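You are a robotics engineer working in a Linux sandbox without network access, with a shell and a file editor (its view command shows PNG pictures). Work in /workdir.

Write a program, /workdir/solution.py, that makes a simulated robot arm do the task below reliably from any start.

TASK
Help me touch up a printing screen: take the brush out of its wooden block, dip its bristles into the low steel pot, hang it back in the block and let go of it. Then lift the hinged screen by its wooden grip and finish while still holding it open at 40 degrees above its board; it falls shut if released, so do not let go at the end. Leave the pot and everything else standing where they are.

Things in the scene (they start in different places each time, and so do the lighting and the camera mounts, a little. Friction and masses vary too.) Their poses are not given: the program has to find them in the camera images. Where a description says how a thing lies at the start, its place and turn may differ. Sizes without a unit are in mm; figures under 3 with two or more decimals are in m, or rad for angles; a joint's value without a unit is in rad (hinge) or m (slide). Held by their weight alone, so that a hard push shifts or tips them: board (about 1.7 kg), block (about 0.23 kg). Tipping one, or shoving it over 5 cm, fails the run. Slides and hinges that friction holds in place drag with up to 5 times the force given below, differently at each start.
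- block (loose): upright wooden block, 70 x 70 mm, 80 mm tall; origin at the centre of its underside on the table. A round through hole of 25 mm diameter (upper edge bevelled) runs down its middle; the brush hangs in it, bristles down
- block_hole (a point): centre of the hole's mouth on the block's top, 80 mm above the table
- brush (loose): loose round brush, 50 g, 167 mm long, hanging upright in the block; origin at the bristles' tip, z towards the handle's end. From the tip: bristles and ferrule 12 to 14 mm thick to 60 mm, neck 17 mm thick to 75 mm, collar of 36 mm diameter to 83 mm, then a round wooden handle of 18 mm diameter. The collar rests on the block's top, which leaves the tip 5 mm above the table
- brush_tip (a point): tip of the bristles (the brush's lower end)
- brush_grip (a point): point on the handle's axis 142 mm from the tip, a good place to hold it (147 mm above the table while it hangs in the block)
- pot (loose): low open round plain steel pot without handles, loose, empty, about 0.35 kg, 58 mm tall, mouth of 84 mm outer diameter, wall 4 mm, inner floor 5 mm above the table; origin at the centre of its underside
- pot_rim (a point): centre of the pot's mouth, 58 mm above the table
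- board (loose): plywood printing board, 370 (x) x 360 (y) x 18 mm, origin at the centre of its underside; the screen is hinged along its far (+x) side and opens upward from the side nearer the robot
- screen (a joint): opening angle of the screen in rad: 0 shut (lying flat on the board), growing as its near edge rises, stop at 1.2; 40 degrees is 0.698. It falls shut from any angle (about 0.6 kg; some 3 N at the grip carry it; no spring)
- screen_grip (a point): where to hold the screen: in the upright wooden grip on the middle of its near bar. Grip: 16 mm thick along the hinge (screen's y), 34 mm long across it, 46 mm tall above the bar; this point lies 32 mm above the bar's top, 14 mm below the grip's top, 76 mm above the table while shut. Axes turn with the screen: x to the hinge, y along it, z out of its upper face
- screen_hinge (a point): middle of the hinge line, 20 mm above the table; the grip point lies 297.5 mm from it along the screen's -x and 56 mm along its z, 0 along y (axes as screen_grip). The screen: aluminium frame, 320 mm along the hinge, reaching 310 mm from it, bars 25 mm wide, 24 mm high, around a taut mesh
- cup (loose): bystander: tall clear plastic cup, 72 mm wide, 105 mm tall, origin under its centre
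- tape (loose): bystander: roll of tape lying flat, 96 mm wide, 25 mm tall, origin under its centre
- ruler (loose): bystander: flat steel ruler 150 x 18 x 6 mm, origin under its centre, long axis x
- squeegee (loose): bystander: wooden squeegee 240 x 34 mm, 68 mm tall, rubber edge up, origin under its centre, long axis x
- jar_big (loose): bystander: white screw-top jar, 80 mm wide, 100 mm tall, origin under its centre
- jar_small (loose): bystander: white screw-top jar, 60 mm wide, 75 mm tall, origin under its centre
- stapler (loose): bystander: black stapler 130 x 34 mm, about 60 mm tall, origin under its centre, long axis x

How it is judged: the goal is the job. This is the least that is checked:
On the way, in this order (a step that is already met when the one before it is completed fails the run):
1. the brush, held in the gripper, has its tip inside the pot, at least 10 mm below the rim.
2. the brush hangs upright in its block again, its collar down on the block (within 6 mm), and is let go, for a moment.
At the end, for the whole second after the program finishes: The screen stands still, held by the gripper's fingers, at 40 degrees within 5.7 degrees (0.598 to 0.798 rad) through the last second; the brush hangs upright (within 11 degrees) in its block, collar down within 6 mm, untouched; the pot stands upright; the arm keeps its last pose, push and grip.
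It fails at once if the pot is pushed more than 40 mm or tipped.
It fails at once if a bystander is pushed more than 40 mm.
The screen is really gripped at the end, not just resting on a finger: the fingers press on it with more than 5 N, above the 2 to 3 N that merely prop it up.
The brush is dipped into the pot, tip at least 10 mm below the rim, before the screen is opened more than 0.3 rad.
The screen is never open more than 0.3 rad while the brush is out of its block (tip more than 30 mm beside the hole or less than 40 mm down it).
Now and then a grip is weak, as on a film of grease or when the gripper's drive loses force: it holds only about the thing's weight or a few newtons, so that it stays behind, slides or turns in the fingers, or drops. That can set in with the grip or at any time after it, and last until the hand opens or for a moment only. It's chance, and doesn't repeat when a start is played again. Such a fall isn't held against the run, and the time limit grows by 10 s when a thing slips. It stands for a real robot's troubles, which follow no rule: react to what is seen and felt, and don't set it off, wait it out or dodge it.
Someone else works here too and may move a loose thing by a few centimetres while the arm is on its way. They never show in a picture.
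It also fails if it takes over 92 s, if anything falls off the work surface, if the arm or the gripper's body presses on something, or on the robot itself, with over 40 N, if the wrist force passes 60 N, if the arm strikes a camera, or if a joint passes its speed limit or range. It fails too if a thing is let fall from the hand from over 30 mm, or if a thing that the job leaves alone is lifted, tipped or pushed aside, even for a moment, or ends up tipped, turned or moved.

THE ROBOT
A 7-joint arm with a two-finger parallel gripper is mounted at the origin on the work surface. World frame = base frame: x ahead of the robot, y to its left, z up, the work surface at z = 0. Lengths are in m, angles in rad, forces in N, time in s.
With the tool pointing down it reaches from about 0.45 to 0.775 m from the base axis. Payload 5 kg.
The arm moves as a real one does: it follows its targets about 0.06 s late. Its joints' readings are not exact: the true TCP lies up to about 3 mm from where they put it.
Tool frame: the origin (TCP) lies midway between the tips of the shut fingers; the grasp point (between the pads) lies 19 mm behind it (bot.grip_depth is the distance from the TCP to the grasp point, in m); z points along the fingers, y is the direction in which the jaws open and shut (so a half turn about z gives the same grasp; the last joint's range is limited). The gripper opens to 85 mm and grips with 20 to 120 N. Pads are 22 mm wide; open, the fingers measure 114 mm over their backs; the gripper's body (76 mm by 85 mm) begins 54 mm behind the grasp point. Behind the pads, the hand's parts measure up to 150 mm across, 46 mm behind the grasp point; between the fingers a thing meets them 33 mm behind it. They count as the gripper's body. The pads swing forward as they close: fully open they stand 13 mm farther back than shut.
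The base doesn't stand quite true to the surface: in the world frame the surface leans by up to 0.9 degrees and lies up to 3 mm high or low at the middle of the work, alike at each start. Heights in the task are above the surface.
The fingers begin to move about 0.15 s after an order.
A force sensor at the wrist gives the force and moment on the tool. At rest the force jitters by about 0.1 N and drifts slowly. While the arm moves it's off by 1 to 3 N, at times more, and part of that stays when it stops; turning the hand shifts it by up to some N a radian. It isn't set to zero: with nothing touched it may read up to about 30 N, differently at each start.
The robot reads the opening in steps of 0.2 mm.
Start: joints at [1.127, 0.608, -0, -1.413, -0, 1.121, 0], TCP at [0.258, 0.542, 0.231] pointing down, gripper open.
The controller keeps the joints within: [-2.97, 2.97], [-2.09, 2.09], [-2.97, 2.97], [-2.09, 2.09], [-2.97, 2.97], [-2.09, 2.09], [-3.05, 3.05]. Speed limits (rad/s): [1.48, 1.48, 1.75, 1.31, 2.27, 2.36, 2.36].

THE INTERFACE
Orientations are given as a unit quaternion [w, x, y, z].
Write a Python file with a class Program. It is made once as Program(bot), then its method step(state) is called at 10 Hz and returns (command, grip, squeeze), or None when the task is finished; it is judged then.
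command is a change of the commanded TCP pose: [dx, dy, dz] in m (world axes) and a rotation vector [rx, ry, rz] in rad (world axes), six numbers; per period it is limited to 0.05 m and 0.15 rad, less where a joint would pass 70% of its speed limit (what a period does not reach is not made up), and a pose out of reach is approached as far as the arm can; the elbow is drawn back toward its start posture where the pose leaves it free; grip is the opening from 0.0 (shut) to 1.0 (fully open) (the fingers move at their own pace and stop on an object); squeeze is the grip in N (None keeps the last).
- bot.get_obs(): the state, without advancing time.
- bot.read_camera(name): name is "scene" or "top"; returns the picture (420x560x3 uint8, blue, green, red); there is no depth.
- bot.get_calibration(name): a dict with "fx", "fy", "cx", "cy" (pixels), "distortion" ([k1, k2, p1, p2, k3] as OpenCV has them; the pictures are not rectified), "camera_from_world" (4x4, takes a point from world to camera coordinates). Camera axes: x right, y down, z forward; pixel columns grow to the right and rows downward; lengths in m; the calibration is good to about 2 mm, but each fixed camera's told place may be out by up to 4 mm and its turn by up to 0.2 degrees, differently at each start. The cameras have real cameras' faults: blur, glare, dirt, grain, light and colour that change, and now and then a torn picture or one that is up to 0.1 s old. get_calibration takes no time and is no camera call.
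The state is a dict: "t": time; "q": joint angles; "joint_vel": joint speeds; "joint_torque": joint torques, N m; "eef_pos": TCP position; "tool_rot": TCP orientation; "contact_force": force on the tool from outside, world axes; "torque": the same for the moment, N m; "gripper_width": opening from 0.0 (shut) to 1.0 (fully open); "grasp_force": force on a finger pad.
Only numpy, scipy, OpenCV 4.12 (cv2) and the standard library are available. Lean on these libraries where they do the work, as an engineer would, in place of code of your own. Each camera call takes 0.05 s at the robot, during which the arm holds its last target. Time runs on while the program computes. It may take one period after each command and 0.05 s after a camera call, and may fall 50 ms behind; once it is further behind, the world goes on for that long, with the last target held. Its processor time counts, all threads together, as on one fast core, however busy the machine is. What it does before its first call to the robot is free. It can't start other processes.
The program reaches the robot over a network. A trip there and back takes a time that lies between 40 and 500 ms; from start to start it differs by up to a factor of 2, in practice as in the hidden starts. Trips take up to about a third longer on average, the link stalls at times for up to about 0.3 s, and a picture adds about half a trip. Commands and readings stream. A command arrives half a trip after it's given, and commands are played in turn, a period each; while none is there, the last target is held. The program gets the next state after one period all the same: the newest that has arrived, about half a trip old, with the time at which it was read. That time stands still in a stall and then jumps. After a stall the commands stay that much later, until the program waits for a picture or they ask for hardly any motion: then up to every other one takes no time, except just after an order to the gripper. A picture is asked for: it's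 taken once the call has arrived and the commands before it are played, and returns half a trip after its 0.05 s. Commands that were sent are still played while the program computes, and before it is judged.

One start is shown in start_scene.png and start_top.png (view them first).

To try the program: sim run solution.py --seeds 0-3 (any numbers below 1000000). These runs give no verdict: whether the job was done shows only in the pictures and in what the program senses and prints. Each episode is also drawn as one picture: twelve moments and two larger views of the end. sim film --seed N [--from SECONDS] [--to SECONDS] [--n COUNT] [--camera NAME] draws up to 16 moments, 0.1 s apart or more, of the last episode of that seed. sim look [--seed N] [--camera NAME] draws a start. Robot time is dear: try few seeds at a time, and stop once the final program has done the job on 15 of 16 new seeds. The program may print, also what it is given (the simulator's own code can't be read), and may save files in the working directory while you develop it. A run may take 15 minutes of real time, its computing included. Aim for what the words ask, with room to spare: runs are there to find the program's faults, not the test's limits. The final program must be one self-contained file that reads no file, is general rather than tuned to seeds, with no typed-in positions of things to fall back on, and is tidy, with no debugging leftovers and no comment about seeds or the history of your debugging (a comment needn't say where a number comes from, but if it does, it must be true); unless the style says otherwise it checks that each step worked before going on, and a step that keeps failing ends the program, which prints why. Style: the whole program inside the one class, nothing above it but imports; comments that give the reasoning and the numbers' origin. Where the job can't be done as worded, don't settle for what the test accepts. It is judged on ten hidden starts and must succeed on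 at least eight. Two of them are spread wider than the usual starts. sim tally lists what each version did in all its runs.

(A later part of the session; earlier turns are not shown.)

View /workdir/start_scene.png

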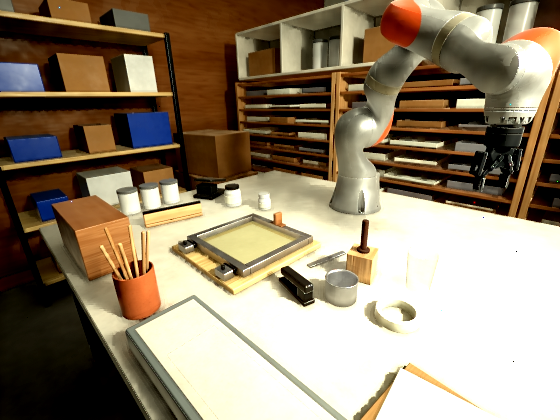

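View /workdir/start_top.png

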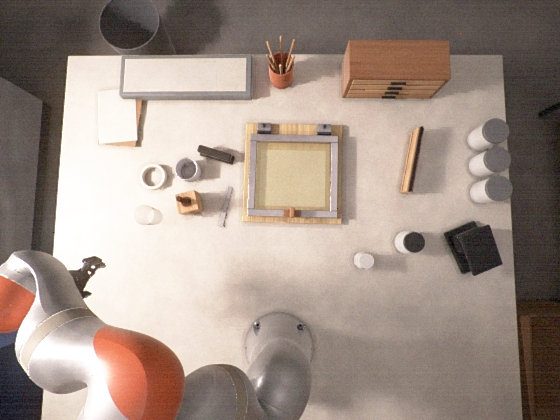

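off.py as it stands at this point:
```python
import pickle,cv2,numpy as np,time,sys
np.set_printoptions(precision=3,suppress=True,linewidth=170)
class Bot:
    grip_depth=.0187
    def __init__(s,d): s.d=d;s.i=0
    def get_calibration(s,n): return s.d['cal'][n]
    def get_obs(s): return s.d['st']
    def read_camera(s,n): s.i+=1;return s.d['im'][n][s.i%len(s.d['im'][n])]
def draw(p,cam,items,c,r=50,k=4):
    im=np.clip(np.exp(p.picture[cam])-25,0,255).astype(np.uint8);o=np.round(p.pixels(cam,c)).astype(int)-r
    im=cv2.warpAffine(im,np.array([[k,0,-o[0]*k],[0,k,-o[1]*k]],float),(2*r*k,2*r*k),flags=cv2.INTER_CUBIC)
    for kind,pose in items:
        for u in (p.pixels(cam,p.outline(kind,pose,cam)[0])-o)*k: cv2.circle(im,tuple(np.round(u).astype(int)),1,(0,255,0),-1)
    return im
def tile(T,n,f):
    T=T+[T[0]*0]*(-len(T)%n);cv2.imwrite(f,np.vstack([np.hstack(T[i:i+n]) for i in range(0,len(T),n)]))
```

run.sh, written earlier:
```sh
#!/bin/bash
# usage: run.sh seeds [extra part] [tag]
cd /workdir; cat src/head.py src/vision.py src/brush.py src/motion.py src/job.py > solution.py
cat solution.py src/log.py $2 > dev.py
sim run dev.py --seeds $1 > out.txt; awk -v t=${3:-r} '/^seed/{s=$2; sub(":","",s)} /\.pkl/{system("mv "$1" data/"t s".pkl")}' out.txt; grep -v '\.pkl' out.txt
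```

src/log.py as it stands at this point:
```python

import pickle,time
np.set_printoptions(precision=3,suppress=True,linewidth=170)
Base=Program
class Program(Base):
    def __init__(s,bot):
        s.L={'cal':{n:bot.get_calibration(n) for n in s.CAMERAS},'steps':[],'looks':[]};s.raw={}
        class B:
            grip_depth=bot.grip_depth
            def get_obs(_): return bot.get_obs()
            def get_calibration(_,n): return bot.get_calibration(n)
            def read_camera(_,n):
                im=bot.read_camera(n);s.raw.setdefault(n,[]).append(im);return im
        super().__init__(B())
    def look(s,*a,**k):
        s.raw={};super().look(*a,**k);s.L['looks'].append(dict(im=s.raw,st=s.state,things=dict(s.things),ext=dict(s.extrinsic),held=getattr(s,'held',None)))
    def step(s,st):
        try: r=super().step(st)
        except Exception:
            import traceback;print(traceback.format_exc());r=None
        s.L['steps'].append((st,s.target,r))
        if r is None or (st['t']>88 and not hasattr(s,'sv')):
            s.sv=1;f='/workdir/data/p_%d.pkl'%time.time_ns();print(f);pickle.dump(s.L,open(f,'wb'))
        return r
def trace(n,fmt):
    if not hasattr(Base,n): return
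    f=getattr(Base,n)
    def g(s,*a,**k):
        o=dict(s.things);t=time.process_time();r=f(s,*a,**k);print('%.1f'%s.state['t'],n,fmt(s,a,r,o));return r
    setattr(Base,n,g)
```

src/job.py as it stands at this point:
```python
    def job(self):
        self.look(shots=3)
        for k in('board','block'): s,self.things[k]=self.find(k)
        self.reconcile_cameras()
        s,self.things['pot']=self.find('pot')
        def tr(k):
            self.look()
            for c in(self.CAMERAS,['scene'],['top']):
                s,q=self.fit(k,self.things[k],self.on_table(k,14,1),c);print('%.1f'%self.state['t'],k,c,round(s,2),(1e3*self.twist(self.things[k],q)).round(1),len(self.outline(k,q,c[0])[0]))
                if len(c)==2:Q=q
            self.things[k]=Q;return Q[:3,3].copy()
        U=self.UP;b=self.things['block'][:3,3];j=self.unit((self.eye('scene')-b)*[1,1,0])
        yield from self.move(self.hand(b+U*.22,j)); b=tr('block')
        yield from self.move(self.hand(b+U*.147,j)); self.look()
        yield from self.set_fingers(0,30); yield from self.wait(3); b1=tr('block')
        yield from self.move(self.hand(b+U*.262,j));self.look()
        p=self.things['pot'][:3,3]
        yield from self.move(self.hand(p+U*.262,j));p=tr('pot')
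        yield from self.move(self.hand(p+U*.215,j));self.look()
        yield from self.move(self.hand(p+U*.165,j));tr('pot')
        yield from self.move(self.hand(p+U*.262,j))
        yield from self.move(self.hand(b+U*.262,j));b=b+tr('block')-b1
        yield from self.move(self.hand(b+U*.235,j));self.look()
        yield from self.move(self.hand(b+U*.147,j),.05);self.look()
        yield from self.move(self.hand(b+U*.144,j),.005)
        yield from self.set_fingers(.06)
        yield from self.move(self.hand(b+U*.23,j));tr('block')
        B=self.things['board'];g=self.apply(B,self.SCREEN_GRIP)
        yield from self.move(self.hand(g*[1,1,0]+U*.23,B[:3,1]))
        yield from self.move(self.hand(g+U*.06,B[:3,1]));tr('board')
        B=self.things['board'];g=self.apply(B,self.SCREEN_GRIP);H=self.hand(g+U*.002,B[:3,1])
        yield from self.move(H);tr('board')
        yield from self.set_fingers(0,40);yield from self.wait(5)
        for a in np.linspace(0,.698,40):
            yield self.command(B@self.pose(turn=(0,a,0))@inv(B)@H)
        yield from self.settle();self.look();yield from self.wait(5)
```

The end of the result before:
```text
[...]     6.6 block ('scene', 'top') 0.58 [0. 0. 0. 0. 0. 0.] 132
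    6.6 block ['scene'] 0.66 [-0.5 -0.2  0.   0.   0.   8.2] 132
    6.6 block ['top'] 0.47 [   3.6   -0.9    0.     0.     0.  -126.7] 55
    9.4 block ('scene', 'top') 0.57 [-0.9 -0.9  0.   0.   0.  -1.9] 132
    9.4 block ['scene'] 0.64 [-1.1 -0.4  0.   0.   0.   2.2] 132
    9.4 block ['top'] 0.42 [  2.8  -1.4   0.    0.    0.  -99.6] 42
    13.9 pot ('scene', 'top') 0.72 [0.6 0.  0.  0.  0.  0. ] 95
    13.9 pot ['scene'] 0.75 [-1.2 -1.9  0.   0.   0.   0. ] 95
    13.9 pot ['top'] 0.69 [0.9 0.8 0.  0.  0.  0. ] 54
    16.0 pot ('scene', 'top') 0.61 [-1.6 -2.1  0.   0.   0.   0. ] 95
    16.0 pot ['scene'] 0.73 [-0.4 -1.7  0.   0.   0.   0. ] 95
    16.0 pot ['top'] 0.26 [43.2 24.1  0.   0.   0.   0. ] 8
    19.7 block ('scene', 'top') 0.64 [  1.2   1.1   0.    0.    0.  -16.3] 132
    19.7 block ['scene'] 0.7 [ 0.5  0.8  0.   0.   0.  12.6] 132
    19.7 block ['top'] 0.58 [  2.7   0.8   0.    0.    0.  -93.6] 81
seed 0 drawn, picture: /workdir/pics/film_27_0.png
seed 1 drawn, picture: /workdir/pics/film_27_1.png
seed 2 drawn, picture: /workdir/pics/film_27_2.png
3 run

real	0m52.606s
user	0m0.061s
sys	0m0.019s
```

```bash
cd /workdir; sim film --seed 1 --from 19 --to 25.2 --n 12 --camera scene
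```

View /workdir/pics/film_27_1.png

```text
picture: /workdir/pics/part_0_1.png
```

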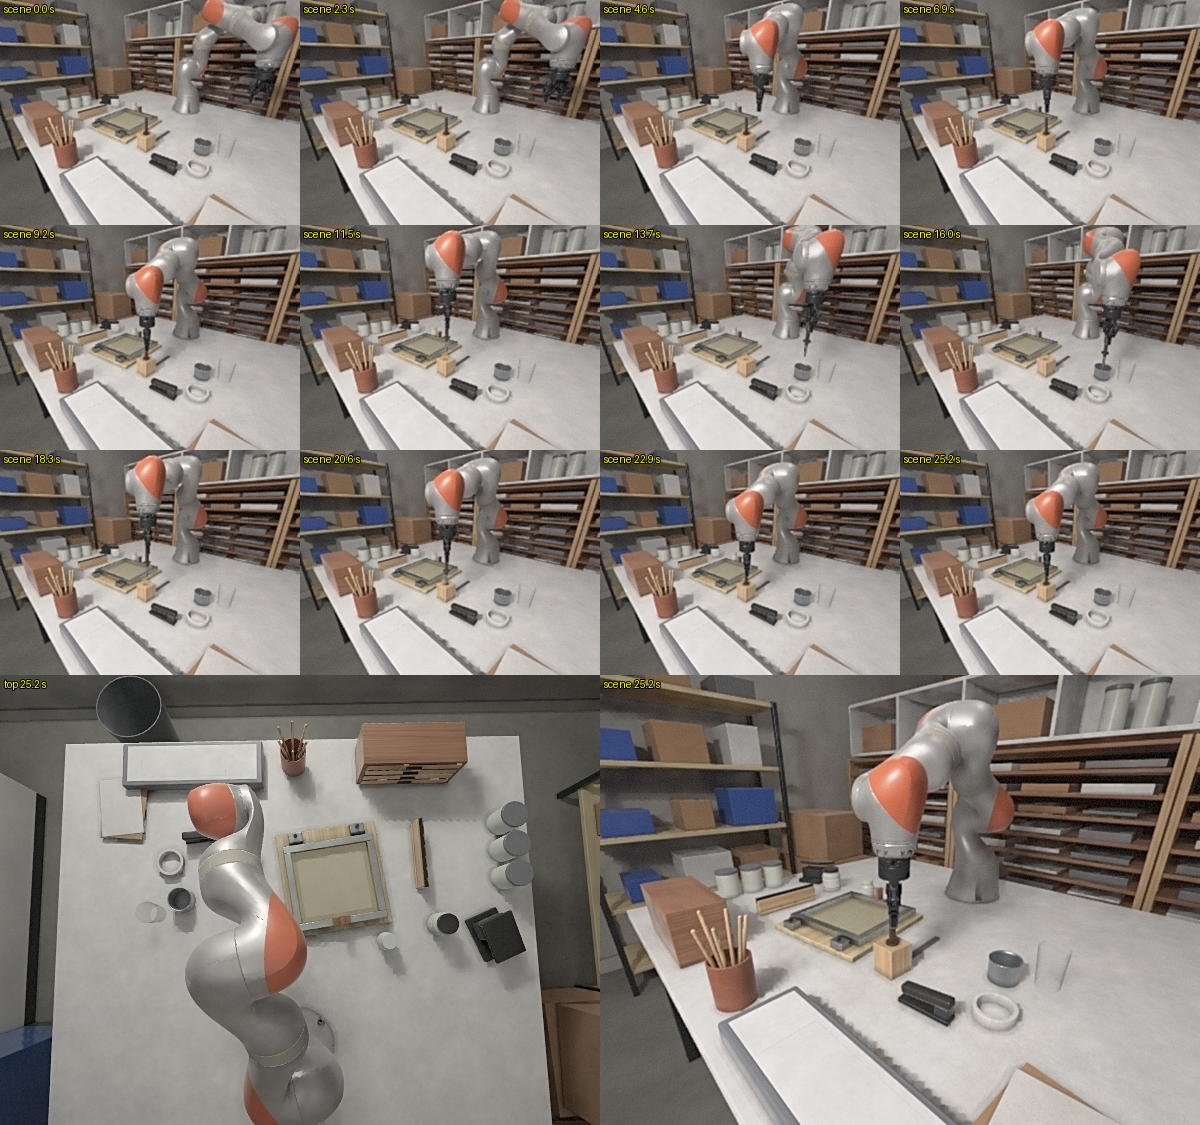

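```bash
cd /workdir; python3 - <<'E'
s=open('src/log.py').read()
s=s.replace("s.L={'cal':{n:bot.get_calibration(n) for n in s.CAMERAS},'steps':[],'looks':[]};s.raw={}","f='/workdir/data/p_%d.pkl'%time.time_ns();print(f);s.f=open(f,'wb');s.raw={};s.put('cal',{n:bot.get_calibration(n) for n in s.CAMERAS})")
s=s.replace("s.L['looks'].append(","s.put('looks',").replace("s.L['steps'].append(","s.put('steps',")
a=s.index("        if r is None or");b=s.index("        return r\ndef")
s=s[:a]+"        return r\n    def put(s,k,v): pickle.dump((k,v),s.f);s.f.flush()\n"+s[b+len("        return r\n"):]
open('src/log.py','w').write(s)
s=open('src/job.py').read()
s=s.replace("set_fingers(0,30)","set_fingers(0,20)").replace("yield from self.move(self.hand(b+U*.144,j),.005)","f0=self.state['contact_force'][2];yield from self.glide(self.hand(b+U*.143,j),.0012,lambda:self.state['contact_force'][2]-f0>45)")
open('src/job.py','w').write(s)
E
cat >> off.py <<'E'
def load(n):
    L={};f=open(f'data/{n}.pkl','rb')
    while 1:
        try:k,v=pickle.load(f)
        except Exception: break
        L.setdefault(k,[]).append(v)
    L['cal']=L['cal'][0];return L
def at(Program,L,l):
    p=Program(Bot(dict(cal=L['cal'],st=l['st'],im=l['im'])));p.look(list(l['im']),len(l['im']['scene']));p.extrinsic=dict(l['ext']);p.things=dict(l['things']);p.held=l['held'];return p
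E
cat > tr.py <<'E'
from off import *
L=load(sys.argv[1]);f0=L['steps'][0][0]['contact_force'];m0=L['steps'][0][0]['torque']
for st,tg,r in L['steps'][::int(sys.argv[4]) if len(sys.argv)>4 else 1]:
    if float(sys.argv[2])<st['t']<float(sys.argv[3]): print('%.2f'%st['t'],(st['eef_pos']*1e3).round(1),'lag',((tg[:3,3]-st['eef_pos'])*1e3).round(1),'F',(st['contact_force']-f0).round(1),(st['torque']-m0).round(2),'w %.1f g %.1f'%(st['gripper_width']*85,st['grasp_force']),r and round(r[1],2))
E
./run.sh 3-4 | grep -v "\['"; python3 tr.py r3 7 60 2
```

```text
seed 3: ran (47.11 s, 1.11 s of it while the program computed)
  printed:
    6.7 block ('scene', 'top') 0.6 [-0.1 -0.4  0.   0.   0.   9.2] 132
    9.5 block ('scene', 'top') 0.54 [ 0.2  0.3  0.   0.   0.  -2.7] 132
    12.8 pot ('scene', 'top') 0.72 [0.2 0.3 0.  0.  0.  0. ] 68
    14.9 pot ('scene', 'top') 0.59 [-1.3 -1.1  0.   0.   0.   0. ] 69
    17.4 block ('scene', 'top') 0.64 [-0.3  0.6  0.   0.   0.  -2.7] 132
    26.7 block ('scene', 'top') 0.58 [ 0.2 -0.4  0.   0.   0.  -3.7] 132
    33.4 board ('scene', 'top') 0.6 [-12.3  21.6   0.    0.    0.   -0.6] 432
    38.5 board ('scene', 'top') 0.58 [ 0.6 -0.   0.   0.   0.   2.2] 432
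    Done: the brush is dipped and hung back, and the screen is held open.
seed 4: ran (39.22 s, 1.19 s of it while the program computed)
  peaks (forces smoothed over 0.04 s; joint_speed as a share of its limit): {'wrist_N': 47.88, 'joint_speed': 0.45}
  printed:
    7.0 block ('scene', 'top') 0.62 [-0.3 -0.3 -0.   0.   0.  29.8] 132
    9.8 block ('scene', 'top') 0.68 [-0.3 -0.3  0.   0.   0.  -0.9] 132
    12.8 pot ('scene', 'top') 0.69 [-0.4 -0.5  0.   0.   0.   0. ] 95
    14.8 pot ('scene', 'top') 0.63 [ 0.5 -0.7  0.   0.   0.   0. ] 95
    17.3 block ('scene', 'top') 0.67 [-0.1  0.3  0.   0.   0.  -8.7] 132
    26.6 block ('scene', 'top') 0.6 [  0.7   0.4   0.    0.    0.  -13.3] 132
    30.3 board ('scene', 'top') 0.57 [0.1 0.2 0.  0.  0.  2.6] 454
    31.5 board ('scene', 'top') 0.55 [0.2 0.3 0.  0.  0.  0.7] 454
    Done: the brush is dipped and hung back, and the screen is held open.
seed 3 drawn, picture: /workdir/pics/film_29_3.png
seed 4 drawn, picture: /workdir/pics/film_29_4.png
2 run
7.18 [557.  340.  157.1] lag [ -0.1  -0.2 -28.5] F [-0.4  0.  -0.5] [ 0.    0.01 -0.01] w 85.0 g 0.0 1.0
7.38 [556.6 339.7 131.3] lag [ 0.2  0.1 -2.6] F [-0.5 -0.3 -1.4] [-0.    0.01  0.  ] w 85.0 g 0.0 1.0
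8.00 [556.8 339.8 128.6] lag [ 0. -0.  0.] F [-0.3 -0.2 -0.5] [-0.    0.02  0.01] w 85.0 g 0.0 0.0
8.20 [556.8 339.8 128.6] lag [-0.  0. -0.] F [-0.2 -0.2 -0.6] [-0.    0.02  0.01] w 79.5 g 0.0 0.0
8.40 [556.9 339.8 128.6] lag [-0.  0. -0.] F [-0.3 -0.3 -0.6] [-0.    0.01 -0.01] w 51.4 g 0.0 0.0
8.60 [556.8 339.8 128.6] lag [-0.  0.  0.] F [-0.4 -0.3 -0.6] [-0.01 -0.    0.02] w 20.1 g 0.1 0.0
8.80 [556.8 339.8 128.6] lag [-0.  0.  0.] F [-0.3 -0.2 -1. ] [-0.01 -0.01 -0.01] w 17.3 g 22.3 0.0
9.00 [556.8 339.8 128.6] lag [0. 0. 0.] F [-0.1 -0.3 -1.1] [-0.    0.01  0.  ] w 17.3 g 22.3 0.0
9.62 [556.8 339.8 128.6] lag [ 0.  0. 18.] F [-0.3 -0.4 -1. ] [-0.01 -0.    0.02] w 17.3 g 22.3 0.0
9.82 [556.6 339.7 140.3] lag [ 0.2  0.1 45.9] F [ 0.1  0.  -1.7] [ 0.01  0.02 -0.  ] w 17.3 g 22.2 0.0
10.02 [556.8 339.8 174.5] lag [ 0.   0.  51.2] F [-0.5  0.7 -2.4] [-0.   -0.   -0.01] w 17.3 g 22.2 0.0
10.22 [556.9 339.8 215.7] lag [-0.1 -0.1 27.9] F [-0.1 -0.4 -1.2] [0.   0.01 0.  ] w 17.3 g 22.2 0.0
10.42 [557.  339.9 241.2] lag [-0.2 -0.1  2.4] F [-1.  -0.3 -1.1] [-0.    0.    0.02] w 17.3 g 22.2 0.0
11.03 [556.8 339.8 243.6] lag [-12.9  -7.7   0. ] F [-0.6 -0.  -1.1] [-0.    0.02 -0.01] w 17.3 g 22.2 0.0
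11.23 [548.3 334.7 243.4] lag [-33.6 -20.    0.1] F [-0.3  0.2 -0.6] [ 0.01 -0.01 -0.01] w 17.3 g 22.2 0.0
11.43 [521.8 318.9 243.5] lag [-25.3 -15.1  -0. ] F [-0.   0.4 -0.8] [0.   0.01 0.01] w 17.3 g 22.2 0.0
11.63 [504.3 308.5 243.4] lag [-27.  -16.1   0. ] F [ 0.9 -0.2 -0.9] [ 0.02 -0.04 -0.01] w 17.3 g 22.2 0.0
11.83 [485.4 297.3 243.4] lag [-26.1 -15.6  -0. ] F [ 1.   0.7 -2. ] [ 0.04 -0.04  0.02] w 17.3 g 22.2 0.0
12.03 [468.7 287.3 243.3] lag [-32.7 -19.5  -0. ] F [ 1.7  0.8 -1.7] [ 0.05 -0.08 -0.  ] w 17.3 g 22.2 0.0
12.23 [441.  270.8 243.4] lag [-8.5 -5.1 -0.1] F [-0.6 -0.9 -0.7] [-0.01  0.02  0.01] w 17.3 g 22.2 0.0
12.43 [432.4 265.6 243.4] lag [ 0.1  0.1 -7.4] F [-0.6 -0.4 -1.2] [-0.02  0.04  0.  ] w 17.3 g 22.2 0.0
13.05 [432.6 265.8 239.5] lag [  0.    0.1 -35.8] F [-0.1 -0.  -0.7] [0.   0.01 0.01] w 17.3 g 22.2 0.0
13.25 [432.7 265.9 211.1] lag [ -0.    0.  -14.8] F [-1.  -0.6 -1.4] [-0.01  0.01  0.  ] w 17.3 g 22.2 0.0
13.45 [432.5 265.8 196.1] lag [ 0.2  0.1 -7.6] F [-0.4 -0.2 -1.7] [0.   0.03 0.02] w 17.3 g 22.2 0.0
14.07 [432.8 266.  192.9] lag [ -0.2  -0.1 -38.8] F [-1.6  0.1 -0.1] [-0.    0.01  0.  ] w 17.3 g 22.2 0.0
14.27 [432.8 266.  163.5] lag [ -0.1  -0.  -17.2] F [-0.9  0.2 -1.2] [-0.01  0.01  0.02] w 17.3 g 22.2 0.0
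14.47 [432.4 265.8 146.1] lag [0.2 0.1 5.6] F [-0.3 -0.3 -1.8] [-0.01  0.01  0.01] w 17.3 g 22.2 0.0
15.08 [432.5 265.9 149.1] lag [ 0.1  0.1 35.4] F [-0.8 -0.8 -1.5] [-0.01  0.01 -0.02] w 17.3 g 22.2 0.0
15.28 [432.6 265.9 175.6] lag [ 0.1  0.  48.5] F [-1.  -0.4 -1.8] [-0.    0.01  0.  ] w 17.3 g 22.2 0.0
15.48 [432.8 266.  215.4] lag [-0.1 -0.  27.9] F [ 0.3  0.1 -0.8] [ 0.01  0.01 -0.  ] w 17.3 g 22.2 0.0
15.68 [432.8 266.  241.1] lag [-0.2 -0.1  2.2] F [ 0.6  0.1 -0.9] [-0.01  0.   -0.01] w 17.3 g 22.2 0.0
15.88 [432.7 265.9 243.3] lag [12.9  7.7  0. ] F [ 0.3 -0.3 -1.3] [ 0. -0.  0.] w 17.3 g 22.2 0.0
16.08 [441.2 271.  243.4] lag [35.2 21.   0.1] F [-1.1 -0.1 -2.7] [-0.02  0.02  0.01] w 17.3 g 22.2 0.0
16.28 [467.3 286.5 243.5] lag [45.9 27.3  0. ] F [-0.3 -1.2 -0.3] [-0.01  0.04 -0.  ] w 17.3 g 22.2 0.0
16.48 [503.2 307.9 243.6] lag [40.7 24.2  0. ] F [-0.3 -0.4 -2.1] [ 0.    0.02 -0.02] w 17.3 g 22.2 0.0
16.68 [536.5 327.7 243.5] lag [20.4 12.1  0.1] F [ 0.3 -0.3 -1.3] [ 0.02 -0.03  0.01] w 17.3 g 22.2 0.0
16.88 [555.  338.7 243.5] lag [1.8 1.1 0.1] F [-0.   0.5 -1.7] [ 0.02 -0.01  0.01] w 17.3 g 22.2 0.0
17.50 [556.8 339.8 243.6] lag [ -0.2   0.5 -20. ] F [-0.4  0.3 -0.9] [-0.    0.02  0.01] w 17.3 g 22.2 0.0
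17.70 [556.9 340.2 230.9] lag [ -0.3   0.2 -14.2] F [1.1 0.5 0.1] [-0. -0.  0.] w 17.3 g 22.2 0.0
17.90 [556.4 340.3 216.3] lag [ 0.2  0.1 -0. ] F [-0.4 -0.1 -1.9] [-0.    0.01 -0.01] w 17.3 g 22.2 0.0
18.51 [556.5 340.4 216.4] lag [-0.   0.  -2.6] F [ 0.1 -0.1 -0.9] [ 0.02  0.01 -0.  ] w 17.3 g 22.2 0.0
18.71 [556.5 340.4 214.6] lag [-0.   0.  -5.4] F [-0.3  0.4 -1.4] [-0.01  0.01  0.  ] w 17.3 g 22.2 0.0
18.91 [556.5 340.4 210.6] lag [-0.  -0.  -7.7] F [ 0.3  0.1 -0.9] [-0.01  0.02  0.  ] w 17.3 g 22.2 0.0
19.11 [556.5 340.4 204.7] lag [ 0.   0.  -9.5] F [-0.3  0.  -1. ] [0.01 0.01 0.  ] w 17.3 g 22.2 0.0
19.31 [556.5 340.4 197.3] lag [ -0.    0.  -10.8] F [ 0.1 -0.4 -1.2] [-0.01  0.01  0.  ] w 17.3 g 22.2 0.0
19.51 [556.5 340.4 188.9] lag [  0.    0.  -11.6] F [ 0.3 -0.8 -1.6] [0.   0.01 0.01] w 17.3 g 22.2 0.0
19.71 [556.5 340.4 179.8] lag [  0.    0.  -11.9] F [-0.  -0.1 -1. ] [0.02 0.02 0.  ] w 17.3 g 22.2 0.0
19.91 [556.5 340.4 170.4] lag [  0.    0.  -11.7] F [-0.4  0.2 -0.8] [0.03 0.02 0.01] w 17.3 g 22.2 0.0
20.11 [556.5 340.4 161.1] lag [  0.    0.  -11.1] F [-0.3 -0.7 -1.8] [ 0.    0.01 -0.  ] w 17.3 g 22.2 0.0
20.31 [556.5 340.4 152.3] lag [ 0.   0.  -9.9] F [-1.2  0.2 -1.4] [-0.    0.02  0.02] w 17.3 g 22.2 0.0
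20.51 [556.5 340.4 144.3] lag [ 0.   0.  -8.3] F [-0.5 -0.1 -0.5] [0.01 0.01 0.  ] w 17.3 g 22.2 0.0
20.71 [556.5 340.4 137.6] lag [ 0.   0.  -6.2] F [-0.6 -0.7 -1. ] [-0.    0.02 -0.  ] w 17.3 g 22.2 0.0
20.91 [556.5 340.4 132.5] lag [ 0.   0.  -3.6] F [ 0.2 -0.1 -1.1] [ 0.    0.01 -0.01] w 17.3 g 22.2 0.0
21.11 [556.5 340.4 129.4] lag [ 0.   0.  -0.8] F [-0.4 -0.  -1.1] [0.   0.   0.01] w 17.3 g 22.2 0.0
21.73 [556.5 340.4 128.6] lag [ 0.  0. -0.] F [-0.3 -0.2 -0.4] [-0.01  0.02  0.  ] w 17.3 g 22.2 0.0
21.93 [556.5 340.4 128.6] lag [ 0.  0. -0.] F [-0.5 -0.3 -0.3] [-0.02  0.04  0.01] w 17.3 g 22.3 0.0
22.12 [556.5 340.4 128.6] lag [-0.   0.  -0.1] F [-0.4 -0.4  0.4] [-0.05  0.09 -0.  ] w 17.3 g 22.3 0.0
22.32 [556.5 340.4 128.6] lag [-0.  -0.  -0.2] F [-0.6 -0.3  1.9] [-0.08  0.13 -0.  ] w 17.3 g 22.5 0.0
22.52 [556.6 340.4 128.5] lag [-0.  -0.  -0.3] F [-0.6 -0.6  3.8] [-0.11  0.2  -0.01] w 17.3 g 22.6 0.0
22.73 [556.6 340.4 128.5] lag [-0.1 -0.  -0.4] F [-0.9 -0.7  5.7] [-0.15  0.27  0.01] w 17.3 g 22.8 0.0
22.93 [556.7 340.5 128.4] lag [-0.1 -0.1 -0.5] F [-1.1 -0.8  8.6] [-0.21  0.37  0.01] w 17.3 g 23.0 0.0
23.12 [556.7 340.5 128.4] lag [-0.1 -0.1 -0.7] F [-1.6 -1.1 11.8] [-0.29  0.5   0.  ] w 17.3 g 23.3 0.0
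23.32 [556.7 340.5 128.3] lag [-0.2 -0.1 -0.8] F [-2.2 -1.5 15.6] [-0.4   0.71  0.  ] w 17.3 g 23.7 0.0
23.52 [556.8 340.5 128.3] lag [-0.2 -0.1 -1. ] F [-3.  -1.9 19.5] [-0.52  0.91  0.02] w 17.3 g 24.1 0.0
23.73 [556.8 340.5 128.2] lag [-0.3 -0.1 -1.2] F [-4.1 -2.6 24. ] [-0.67  1.14  0.  ] w 17.3 g 24.5 0.0
23.93 [556.8 340.6 128.2] lag [-0.3 -0.2 -1.3] F [-5.3 -3.  28.7] [-0.81  1.37  0.01] w 17.3 g 25.0 0.0
24.12 [556.9 340.6 128. ] lag [-0.4 -0.2 -1.4] F [-4.8 -3.  30. ] [-0.72  1.17  0.  ] w 17.3 g 25.2 0.0
24.32 [557.  340.6 128. ] lag [-0.4 -0.2 -1.6] F [-5.9 -3.7 34.6] [-0.87  1.4   0.01] w 17.3 g 25.7 0.0
24.52 [557.  340.7 127.9] lag [-0.5 -0.3 -1.8] F [-6.9 -4.5 39.4] [-1.02  1.66  0.01] w 17.3 g 26.2 0.0
24.73 [557.1 340.7 127.9] lag [-0.5 -0.3 -1.9] F [-8.1 -5.  44. ] [-1.17  1.89  0.02] w 17.3 g 26.7 0.0
24.93 [557.1 340.7 127.8] lag [-0.6 -0.3 -1.9] F [-9.  -5.6 48.6] [-1.31  2.13  0.02] w 17.3 g 27.3 0.71
25.12 [557.  340.6 127. ] lag [-0.4 -0.2 -1. ] F [-0.4  0.4 -1.1] [0.   0.02 0.  ] w 21.9 g 0.0 0.71
25.32 [556.5 340.4 125.9] lag [-0.  0. -0.] F [-0.2  0.3 -0.2] [0.01 0.01 0.  ] w 51.5 g 0.0 0.71
25.52 [556.5 340.4 125.9] lag [ 0.  0. 17.] F [-0.1  0.  -0.3] [0.01 0.   0.01] w 60.0 g 0.0 0.71
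25.73 [556.4 340.3 136. ] lag [ 0.2  0.1 41.9] F [-0.5  0.3 -1.1] [ 0.01  0.   -0.01] w 60.0 g 0.0 0.71
25.93 [556.5 340.4 167.9] lag [-0.   0.  38.9] F [ 0.3 -0.4 -0.5] [-0.   -0.   -0.01] w 60.0 g 0.0 0.71
26.12 [556.7 340.5 200.4] lag [-0.1 -0.1 11.2] F [-0.1  1.1 -0.3] [0.01 0.01 0.  ] w 60.0 g 0.0 0.71
26.32 [556.7 340.5 211.8] lag [-0.5 -1.2 -0.2] F [-0.1  0.1 -0.3] [-0.01  0.    0.  ] w 60.0 g 0.0 0.71
26.94 [556.3 339.8 211.6] lag [-3.2 -9.7  0. ] F [ 0.2  0.3 -0.7] [ 0.02  0.01 -0.  ] w 60.0 g 0.0 0.71
27.14 [554.1 333.2 211.6] lag [ -6.7 -20.4   0. ] F [-0.1 -0.  -1. ] [ 0.  0. -0.] w 60.0 g 0.0 0.71
27.34 [549.1 318.1 211.6] lag [ -9.8 -29.6   0. ] F [-0.5  0.4 -0.4] [-0.01  0.01  0.  ] w 60.0 g 0.0 0.71
27.54 [541.7 295.5 211.6] lag [-12.5 -37.5  -0. ] F [ 0.3  0.1 -2.2] [-0. -0.  0.] w 60.0 g 0.0 0.71
27.74 [532.1 266.7 211.6] lag [-14.7 -44.   -0. ] F [ 0.5  0.1 -0.5] [ 0.01 -0.01  0.  ] w 60.0 g 0.0 0.71
27.94 [520.8 232.5 211.6] lag [-16.4 -49.2  -0. ] F [ 1.2  0.2 -1.6] [0.02 0.01 0.01] w 60.0 g 0.0 0.71
28.14 [508.1 194.2 211.6] lag [-17.8 -53.   -0.1] F [ 1.2 -0.3 -2.1] [-0.   -0.01 -0.01] w 60.0 g 0.0 0.71
28.34 [494.3 152.7 211.6] lag [-18.6 -55.5  -0.1] F [-0.8  0.8  1. ] [ 0.02 -0.01  0.02] w 60.0 g 0.0 0.71
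28.54 [479.8 109.  211.5] lag [-19.  -56.7  -0.1] F [ 0.5  0.2 -1.1] [-0.   -0.    0.01] w 60.0 g 0.0 0.71
28.74 [465.   64.4 211.5] lag [-19.  -56.6  -0.1] F [ 0.2 -0.1 -0.7] [-0.    0.01  0.01] w 60.0 g 0.0 0.71
28.94 [450.1  19.6 211.5] lag [-18.5 -55.1  -0.1] F [-0.6 -0.9 -1.3] [0.   0.   0.01] w 60.0 g 0.0 0.71
29.14 [435.6 -24.  211.4] lag [-17.6 -52.4  -0. ] F [ 0.2  0.5 -0.8] [ 0.01 -0.    0.02] w 60.0 g 0.0 0.71
29.34 [421.8 -65.6 211.4] lag [-16.2 -48.3  -0. ] F [ 0.7 -1.8  0.4] [ 0.01 -0.01  0.03] w 60.0 g 0.0 0.71
29.54 [412.5 -92.5 210.8] lag [-17.9 -54.4   0.5] F [-0.9 -0.5 -0.4] [-0.03  0.03  0.03] w 60.0 g 0.0 0.71
29.74 [ 406.6 -108.8  209.6] lag [-21.1 -65.6   1.7] F [-0.   0.4 -0.8] [-0.    0.    0.01] w 60.0 g 0.0 0.71
29.94 [ 400.5 -125.6  208.7] lag [-22.  -69.7   2.6] F [ 0.8 -0.3  0.1] [ 0.01 -0.    0.03] w 60.0 g 0.0 0.71
30.14 [ 394.  -144.5  208.3] lag [-19.9 -64.1   3. ] F [-0.   0.3 -0.6] [-0.01 -0.    0.02] w 60.0 g 0.0 0.71
30.34 [ 388.9 -160.1  208.4] lag [-16.3 -53.2   2.9] F [-0.4 -0.7 -0.4] [-0.   -0.01  0.02] w 60.0 g 0.0 0.71
30.54 [ 386.6 -167.2  208.5] lag [-14.  -46.1   2.8] F [-0.3 -0.7 -1. ] [-0.02  0.01  0.02] w 60.0 g 0.0 0.71
30.74 [ 386.4 -167.8  208.5] lag [-13.8 -45.6   2.8] F [-0.4  0.1 -0.7] [0.01 0.   0.02] w 60.0 g 0.0 0.71
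30.94 [ 386.4 -167.8  208.5] lag [-13.8 -45.6   2.8] F [-0.5  0.1 -0.5] [ 0.02 -0.    0.02] w 60.0 g 0.0 0.71
31.14 [ 386.4 -167.8  208.5] lag [-13.8 -45.6   2.8] F [-0.5 -0.  -0.6] [-0.01 -0.    0.01] w 60.0 g 0.0 0.71
31.34 [ 386.4 -167.8  208.5] lag [-2.2 -7.1  0.4] F [-0.4  0.  -0.7] [0.02 0.   0.02] w 60.0 g 0.0 0.71
31.54 [ 385.4 -170.8  208.7] lag [-10.7 -35.4   2.2] F [ 0.1  0.9 -0.6] [ 0.04 -0.01  0.03] w 60.0 g 0.0 0.71
31.74 [ 377.3 -196.7  209.9] lag [ -4.8 -16.7   1.4] F [ 0.4 -0.5 -1.2] [ 0.   -0.01  0.03] w 60.0 g 0.0 0.71
31.94 [ 372.6 -212.9  211.1] lag [-0.1 -0.5  0.2] F [-0.2 -0.7 -0.9] [-0.05  0.01  0.03] w 60.0 g 0.0 0.71
32.14 [ 372.7 -212.7  211.2] lag [ -0.2  -0.7 -18.8] F [-0.1  0.2 -0.7] [ 0.01 -0.    0.03] w 60.0 g 0.0 0.71
32.34 [ 372.9 -212.8  199.8] lag [ -0.4  -0.6 -46.3] F [-0.1 -0.8  0.4] [-0.01 -0.    0.01] w 60.0 g 0.0 0.71
32.54 [ 372.8 -212.9  164.4] lag [ -0.3  -0.5 -43.2] F [-0.8 -0.8 -0.9] [-0.   -0.    0.02] w 60.0 g 0.0 0.71
32.74 [ 372.7 -212.7  128.4] lag [ -0.1  -0.7 -12.5] F [-0.1 -0.5 -0.6] [-0.    0.01  0.03] w 60.0 g 0.0 0.71
32.94 [ 372.6 -212.5  115.7] lag [-1.4  1.4 -5.8] F [-0.1 -0.3 -0.7] [-0.    0.01  0.01] w 60.0 g 0.0 0.71
33.62 [ 372.2 -211.7  113.1] lag [ -7.6  12.5 -34.7] F [ 0.4 -0.2 -0.2] [-0.01  0.    0.02] w 60.0 g 0.0 0.71
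33.83 [ 366.9 -202.2   87.5] lag [ -6.6  10.7 -29.6] F [-0.3  0.8  0.3] [-0.01  0.    0.01] w 60.0 g 0.0 0.71
34.02 [ 362.1 -192.6   61.1] lag [-1.9  1.1 -3.1] F [-0.5 -0.5 -0.5] [0.02 0.03 0.03] w 60.0 g 0.0 0.71
34.23 [ 362.4 -191.8   57.8] lag [-2.1  0.3  0.2] F [ 0.1 -0.1 -0.2] [0.   0.01 0.02] w 60.0 g 0.0 0.71
34.42 [ 362.4 -191.9   57.8] lag [-2.1  0.3  0.1] F [-0.1  0.  -0.1] [0.   0.   0.03] w 60.0 g 0.0 0.71
34.62 [ 362.4 -191.9   57.8] lag [-2.1  0.3  0.1] F [-0.  -0.  -0.3] [0.01 0.   0.02] w 60.0 g 0.0 0.71
34.83 [ 362.4 -191.9   57.8] lag [-2.1  0.3  0.1] F [ 0.1  0.1 -0.3] [ 0.   -0.01  0.03] w 60.0 g 0.0 0.71
35.02 [ 362.4 -191.9   57.8] lag [-2.1  0.3  0.1] F [ 0.3 -0.  -0.3] [ 0.   -0.01  0.02] w 60.0 g 0.0 0.71
35.23 [ 362.4 -191.9   57.8] lag [-2.1  0.3  0.1] F [ 0.2  0.  -0.2] [ 0.01 -0.    0.02] w 60.0 g 0.0 0.71
35.42 [ 362.2 -192.4   57.9] lag [-2.   0.8  0. ] F [-0.   0.1 -0.1] [-0.01  0.01  0.02] w 60.0 g 0.0 0.71
35.62 [ 362.2 -192.6   57.9] lag [-1.9  1.   0. ] F [-0.  -0.2 -0.1] [-0.01 -0.    0.02] w 60.0 g 0.0 0.71
35.83 [ 362.2 -192.6   57.9] lag [-1.9  1.   0. ] F [ 0. -0.  0.] [-0.02 -0.    0.03] w 60.0 g 0.0 0.71
36.02 [ 362.2 -192.6   57.9] lag [-1.9  1.   0. ] F [-0.  -0.3 -0.1] [0.01 0.   0.02] w 60.0 g 0.0 0.71
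36.23 [ 362.2 -192.6   57.9] lag [-1.   0.5  0. ] F [-0.2 -0.1 -0.2] [ 0.   -0.    0.03] w 60.0 g 0.0 0.71
36.42 [ 362.2 -192.6   57.9] lag [-1.9  1.   0. ] F [-0.2 -0.2 -0. ] [-0.01  0.    0.03] w 60.0 g 0.0 0.71
36.62 [ 362.2 -192.6   57.9] lag [-1.9  1.   0.1] F [-0.3  0.1 -0.1] [0.01 0.01 0.02] w 60.0 g 0.0 0.71
36.83 [ 362.2 -192.6   57.9] lag [-1.9  1.   0. ] F [-0.1 -0.2 -0.1] [-0.01  0.01  0.02] w 60.0 g 0.0 0.71
37.02 [ 362.2 -192.6   57.9] lag [-1.9  1.   0. ] F [-0.3 -0.  -0.1] [0.01 0.01 0.03] w 60.0 g 0.0 0.71
37.23 [ 362.2 -192.6   57.9] lag [-1.9  1.   0. ] F [-0.1 -0.  -0.3] [0.   0.01 0.02] w 60.0 g 0.0 0.71
37.42 [ 362.2 -192.6   57.9] lag [-1.9  1.   0. ] F [-0.1 -0.3  0.1] [-0.    0.01  0.04] w 60.0 g 0.0 0.71
37.62 [ 362.2 -192.6   57.9] lag [-1.9  1.   0. ] F [ 0.  -0.1 -0.1] [ 0.01 -0.01  0.02] w 60.0 g 0.0 0.71
37.83 [ 362.2 -192.6   57.9] lag [-1.9  1.   0. ] F [ 0.1  0.1 -0.1] [0.   0.01 0.04] w 60.0 g 0.0 0.71
38.02 [ 362.2 -192.6   57.9] lag [-1.9  1.   0. ] F [-0.1 -0.2  0.1] [-0.    0.02  0.03] w 60.0 g 0.0 0.71
38.69 [ 362.2 -192.6   57.9] lag [0. 0. 0.] F [-0.1 -0.1  0.1] [-0.   -0.01  0.02] w 60.0 g 0.0 0.0
38.89 [ 362.2 -192.6   57.9] lag [0. 0. 0.] F [ 0.  -0.4 -0.1] [-0.01 -0.01  0.05] w 54.2 g 0.0 0.0
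39.09 [ 362.2 -192.6   57.9] lag [ 0. -0.  0.] F [-0.  -0.2 -0. ] [-0.01 -0.    0.03] w 24.4 g 0.0 0.0
39.29 [ 362.2 -192.5   58. ] lag [-0.  -0.  -0.1] F [-1.9  0.4  9.9] [0.76 0.31 0.42] w 15.4 g 41.6 0.0
39.49 [ 362.3 -192.5   58. ] lag [-0.1 -0.  -0.1] F [-2.   0.3 10. ] [0.76 0.3  0.43] w 15.4 g 41.6 0.0
39.69 [ 362.2 -192.6   58. ] lag [-0.  -0.  -0.1] F [-2.2  0.3 10.1] [0.75 0.3  0.43] w 15.4 g 41.6 0.0
39.89 [ 362.2 -192.5   58. ] lag [-1.2  0.9  5.2] F [-2.1  0.3 10.2] [0.76 0.33 0.44] w 15.4 g 41.6 0.0
40.09 [ 362.4 -192.5   60.2] lag [ 0.4  0.8 13.6] F [ 0.8 -0.2 -5.4] [ 0.63 -0.4   0.39] w 15.4 g 39.5 0.0
40.29 [ 364.2 -192.6   70.9] lag [ 0.8  0.9 13.5] F [ 0.4  0.  -4.7] [ 0.51 -0.26  0.37] w 15.4 g 39.4 0.0
40.49 [ 366.3 -192.7   81.4] lag [ 1.2  0.8 13.4] F [ 1.2 -0.6 -4.8] [ 0.5  -0.41  0.35] w 15.4 g 39.0 0.0
40.69 [ 368.8 -192.9   91.9] lag [ 1.6  0.8 13.3] F [ 0.3 -0.2 -5.1] [ 0.5  -0.53  0.32] w 15.4 g 39.0 0.0
40.89 [ 371.6 -193.   102.2] lag [ 2.1  0.7 13.1] F [ 1.  -0.  -5.2] [ 0.48 -0.57  0.31] w 15.4 g 38.9 0.0
41.09 [ 374.8 -193.1  112.5] lag [ 2.6  0.7 13. ] F [ 0.7  0.2 -5.9] [ 0.47 -0.63  0.27] w 15.4 g 38.9 0.0
41.29 [ 378.3 -193.3  122.6] lag [ 3.   0.7 12.8] F [ 2.1 -0.7 -5.7] [ 0.44 -0.68  0.25] w 15.4 g 39.0 0.0
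41.49 [ 382.2 -193.5  132.6] lag [ 3.5  0.7 12.7] F [ 0.9 -0.8 -6.5] [ 0.43 -0.72  0.23] w 15.4 g 39.0 0.0
41.69 [ 386.4 -193.7  142.4] lag [ 3.9  0.7 12.5] F [ 0.6 -0.9 -7.1] [ 0.41 -0.76  0.2 ] w 15.4 g 39.0 0.0
41.89 [ 391.  -193.9  152.1] lag [ 4.4  0.6 12.3] F [ 1.2 -1.2 -6.4] [ 0.4  -0.8   0.19] w 15.4 g 39.0 0.0
42.09 [ 396.  -194.2  161.6] lag [ 4.8  0.6 12.1] F [ 2.  -0.4 -7.8] [ 0.39 -0.84  0.16] w 15.4 g 39.0 0.0
42.29 [ 401.3 -194.5  171. ] lag [ 5.2  0.6 11.8] F [ 1.2 -0.5 -7.8] [ 0.38 -0.87  0.14] w 15.4 g 39.0 0.0
42.49 [ 406.9 -194.7  180.1] lag [ 5.6  0.6 11.6] F [ 0.9 -0.8 -7.8] [ 0.4  -1.01  0.12] w 15.4 g 39.0 0.0
42.69 [ 412.8 -195.   189. ] lag [ 6.   0.6 11.3] F [ 0.5 -0.4 -7.6] [ 0.4  -1.03  0.1 ] w 15.4 g 39.0 0.0
42.89 [ 419.1 -195.3  197.7] lag [ 6.4  0.6 11. ] F [ 1.3 -0.6 -7.9] [ 0.4  -1.18  0.12] w 15.4 g 39.1 0.0
43.09 [ 425.7 -195.7  206.2] lag [ 6.8  0.6 10.7] F [ 1.4 -0.4 -9. ] [ 0.39 -1.21  0.09] w 15.4 g 39.0 0.0
43.29 [ 432.5 -196.   214.4] lag [ 7.2  0.5 10.5] F [ 1.7 -0.4 -8.7] [ 0.42 -1.25  0.07] w 15.4 g 39.0 0.0
43.49 [ 439.7 -196.4  222.4] lag [ 7.5  0.5 10.1] F [ 0.9 -1.2 -9.3] [ 0.43 -1.4   0.06] w 15.4 g 39.1 0.0
43.69 [ 447.2 -196.7  230.1] lag [7.8 0.5 9.8] F [  0.8  -1.2 -10.2] [ 0.43 -1.46  0.07] w 15.4 g 39.1 0.0
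43.89 [ 454.9 -197.1  237.6] lag [0.1 0.9 2.4] F [ 1.2 -0.6 -9.9] [ 0.39 -1.63  0.06] w 15.4 g 39.1 0.0
44.09 [ 457.  -197.2  239.5] lag [-2.   1.   0.4] F [ 1.2 -0.7 -9.9] [ 0.38 -1.65  0.06] w 15.4 g 39.2 0.0
44.29 [ 457.  -197.2  239.5] lag [-2.   1.   0.4] F [ 1.3 -0.3 -9.8] [ 0.43 -1.66  0.01] w 15.4 g 39.1 0.0
44.49 [ 457.  -197.2  239.5] lag [-2.   0.9  0.4] F [ 1.3 -0.4 -9.9] [ 0.43 -1.67  0.  ] w 15.4 g 39.1 0.0
44.69 [ 457.  -197.2  239.5] lag [-2.   1.   0.4] F [ 1.3 -0.3 -9.9] [ 0.43 -1.66  0.  ] w 15.4 g 39.1 0.0
45.31 [ 457.  -197.2  239.5] lag [-2.   0.9  0.4] F [ 1.3 -0.4 -9.9] [ 0.43 -1.67 -0.01] w 15.4 g 39.1 0.0
45.51 [ 457.  -197.2  239.5] lag [-2.   0.9  0.4] F [ 1.1 -0.3 -9.9] [ 0.42 -1.66 -0.01] w 15.4 g 39.1 0.0
45.71 [ 457.  -197.2  239.5] lag [-2.   1.   0.4] F [ 1.3 -0.3 -9.9] [ 0.43 -1.67  0.01] w 15.4 g 39.1 None
```

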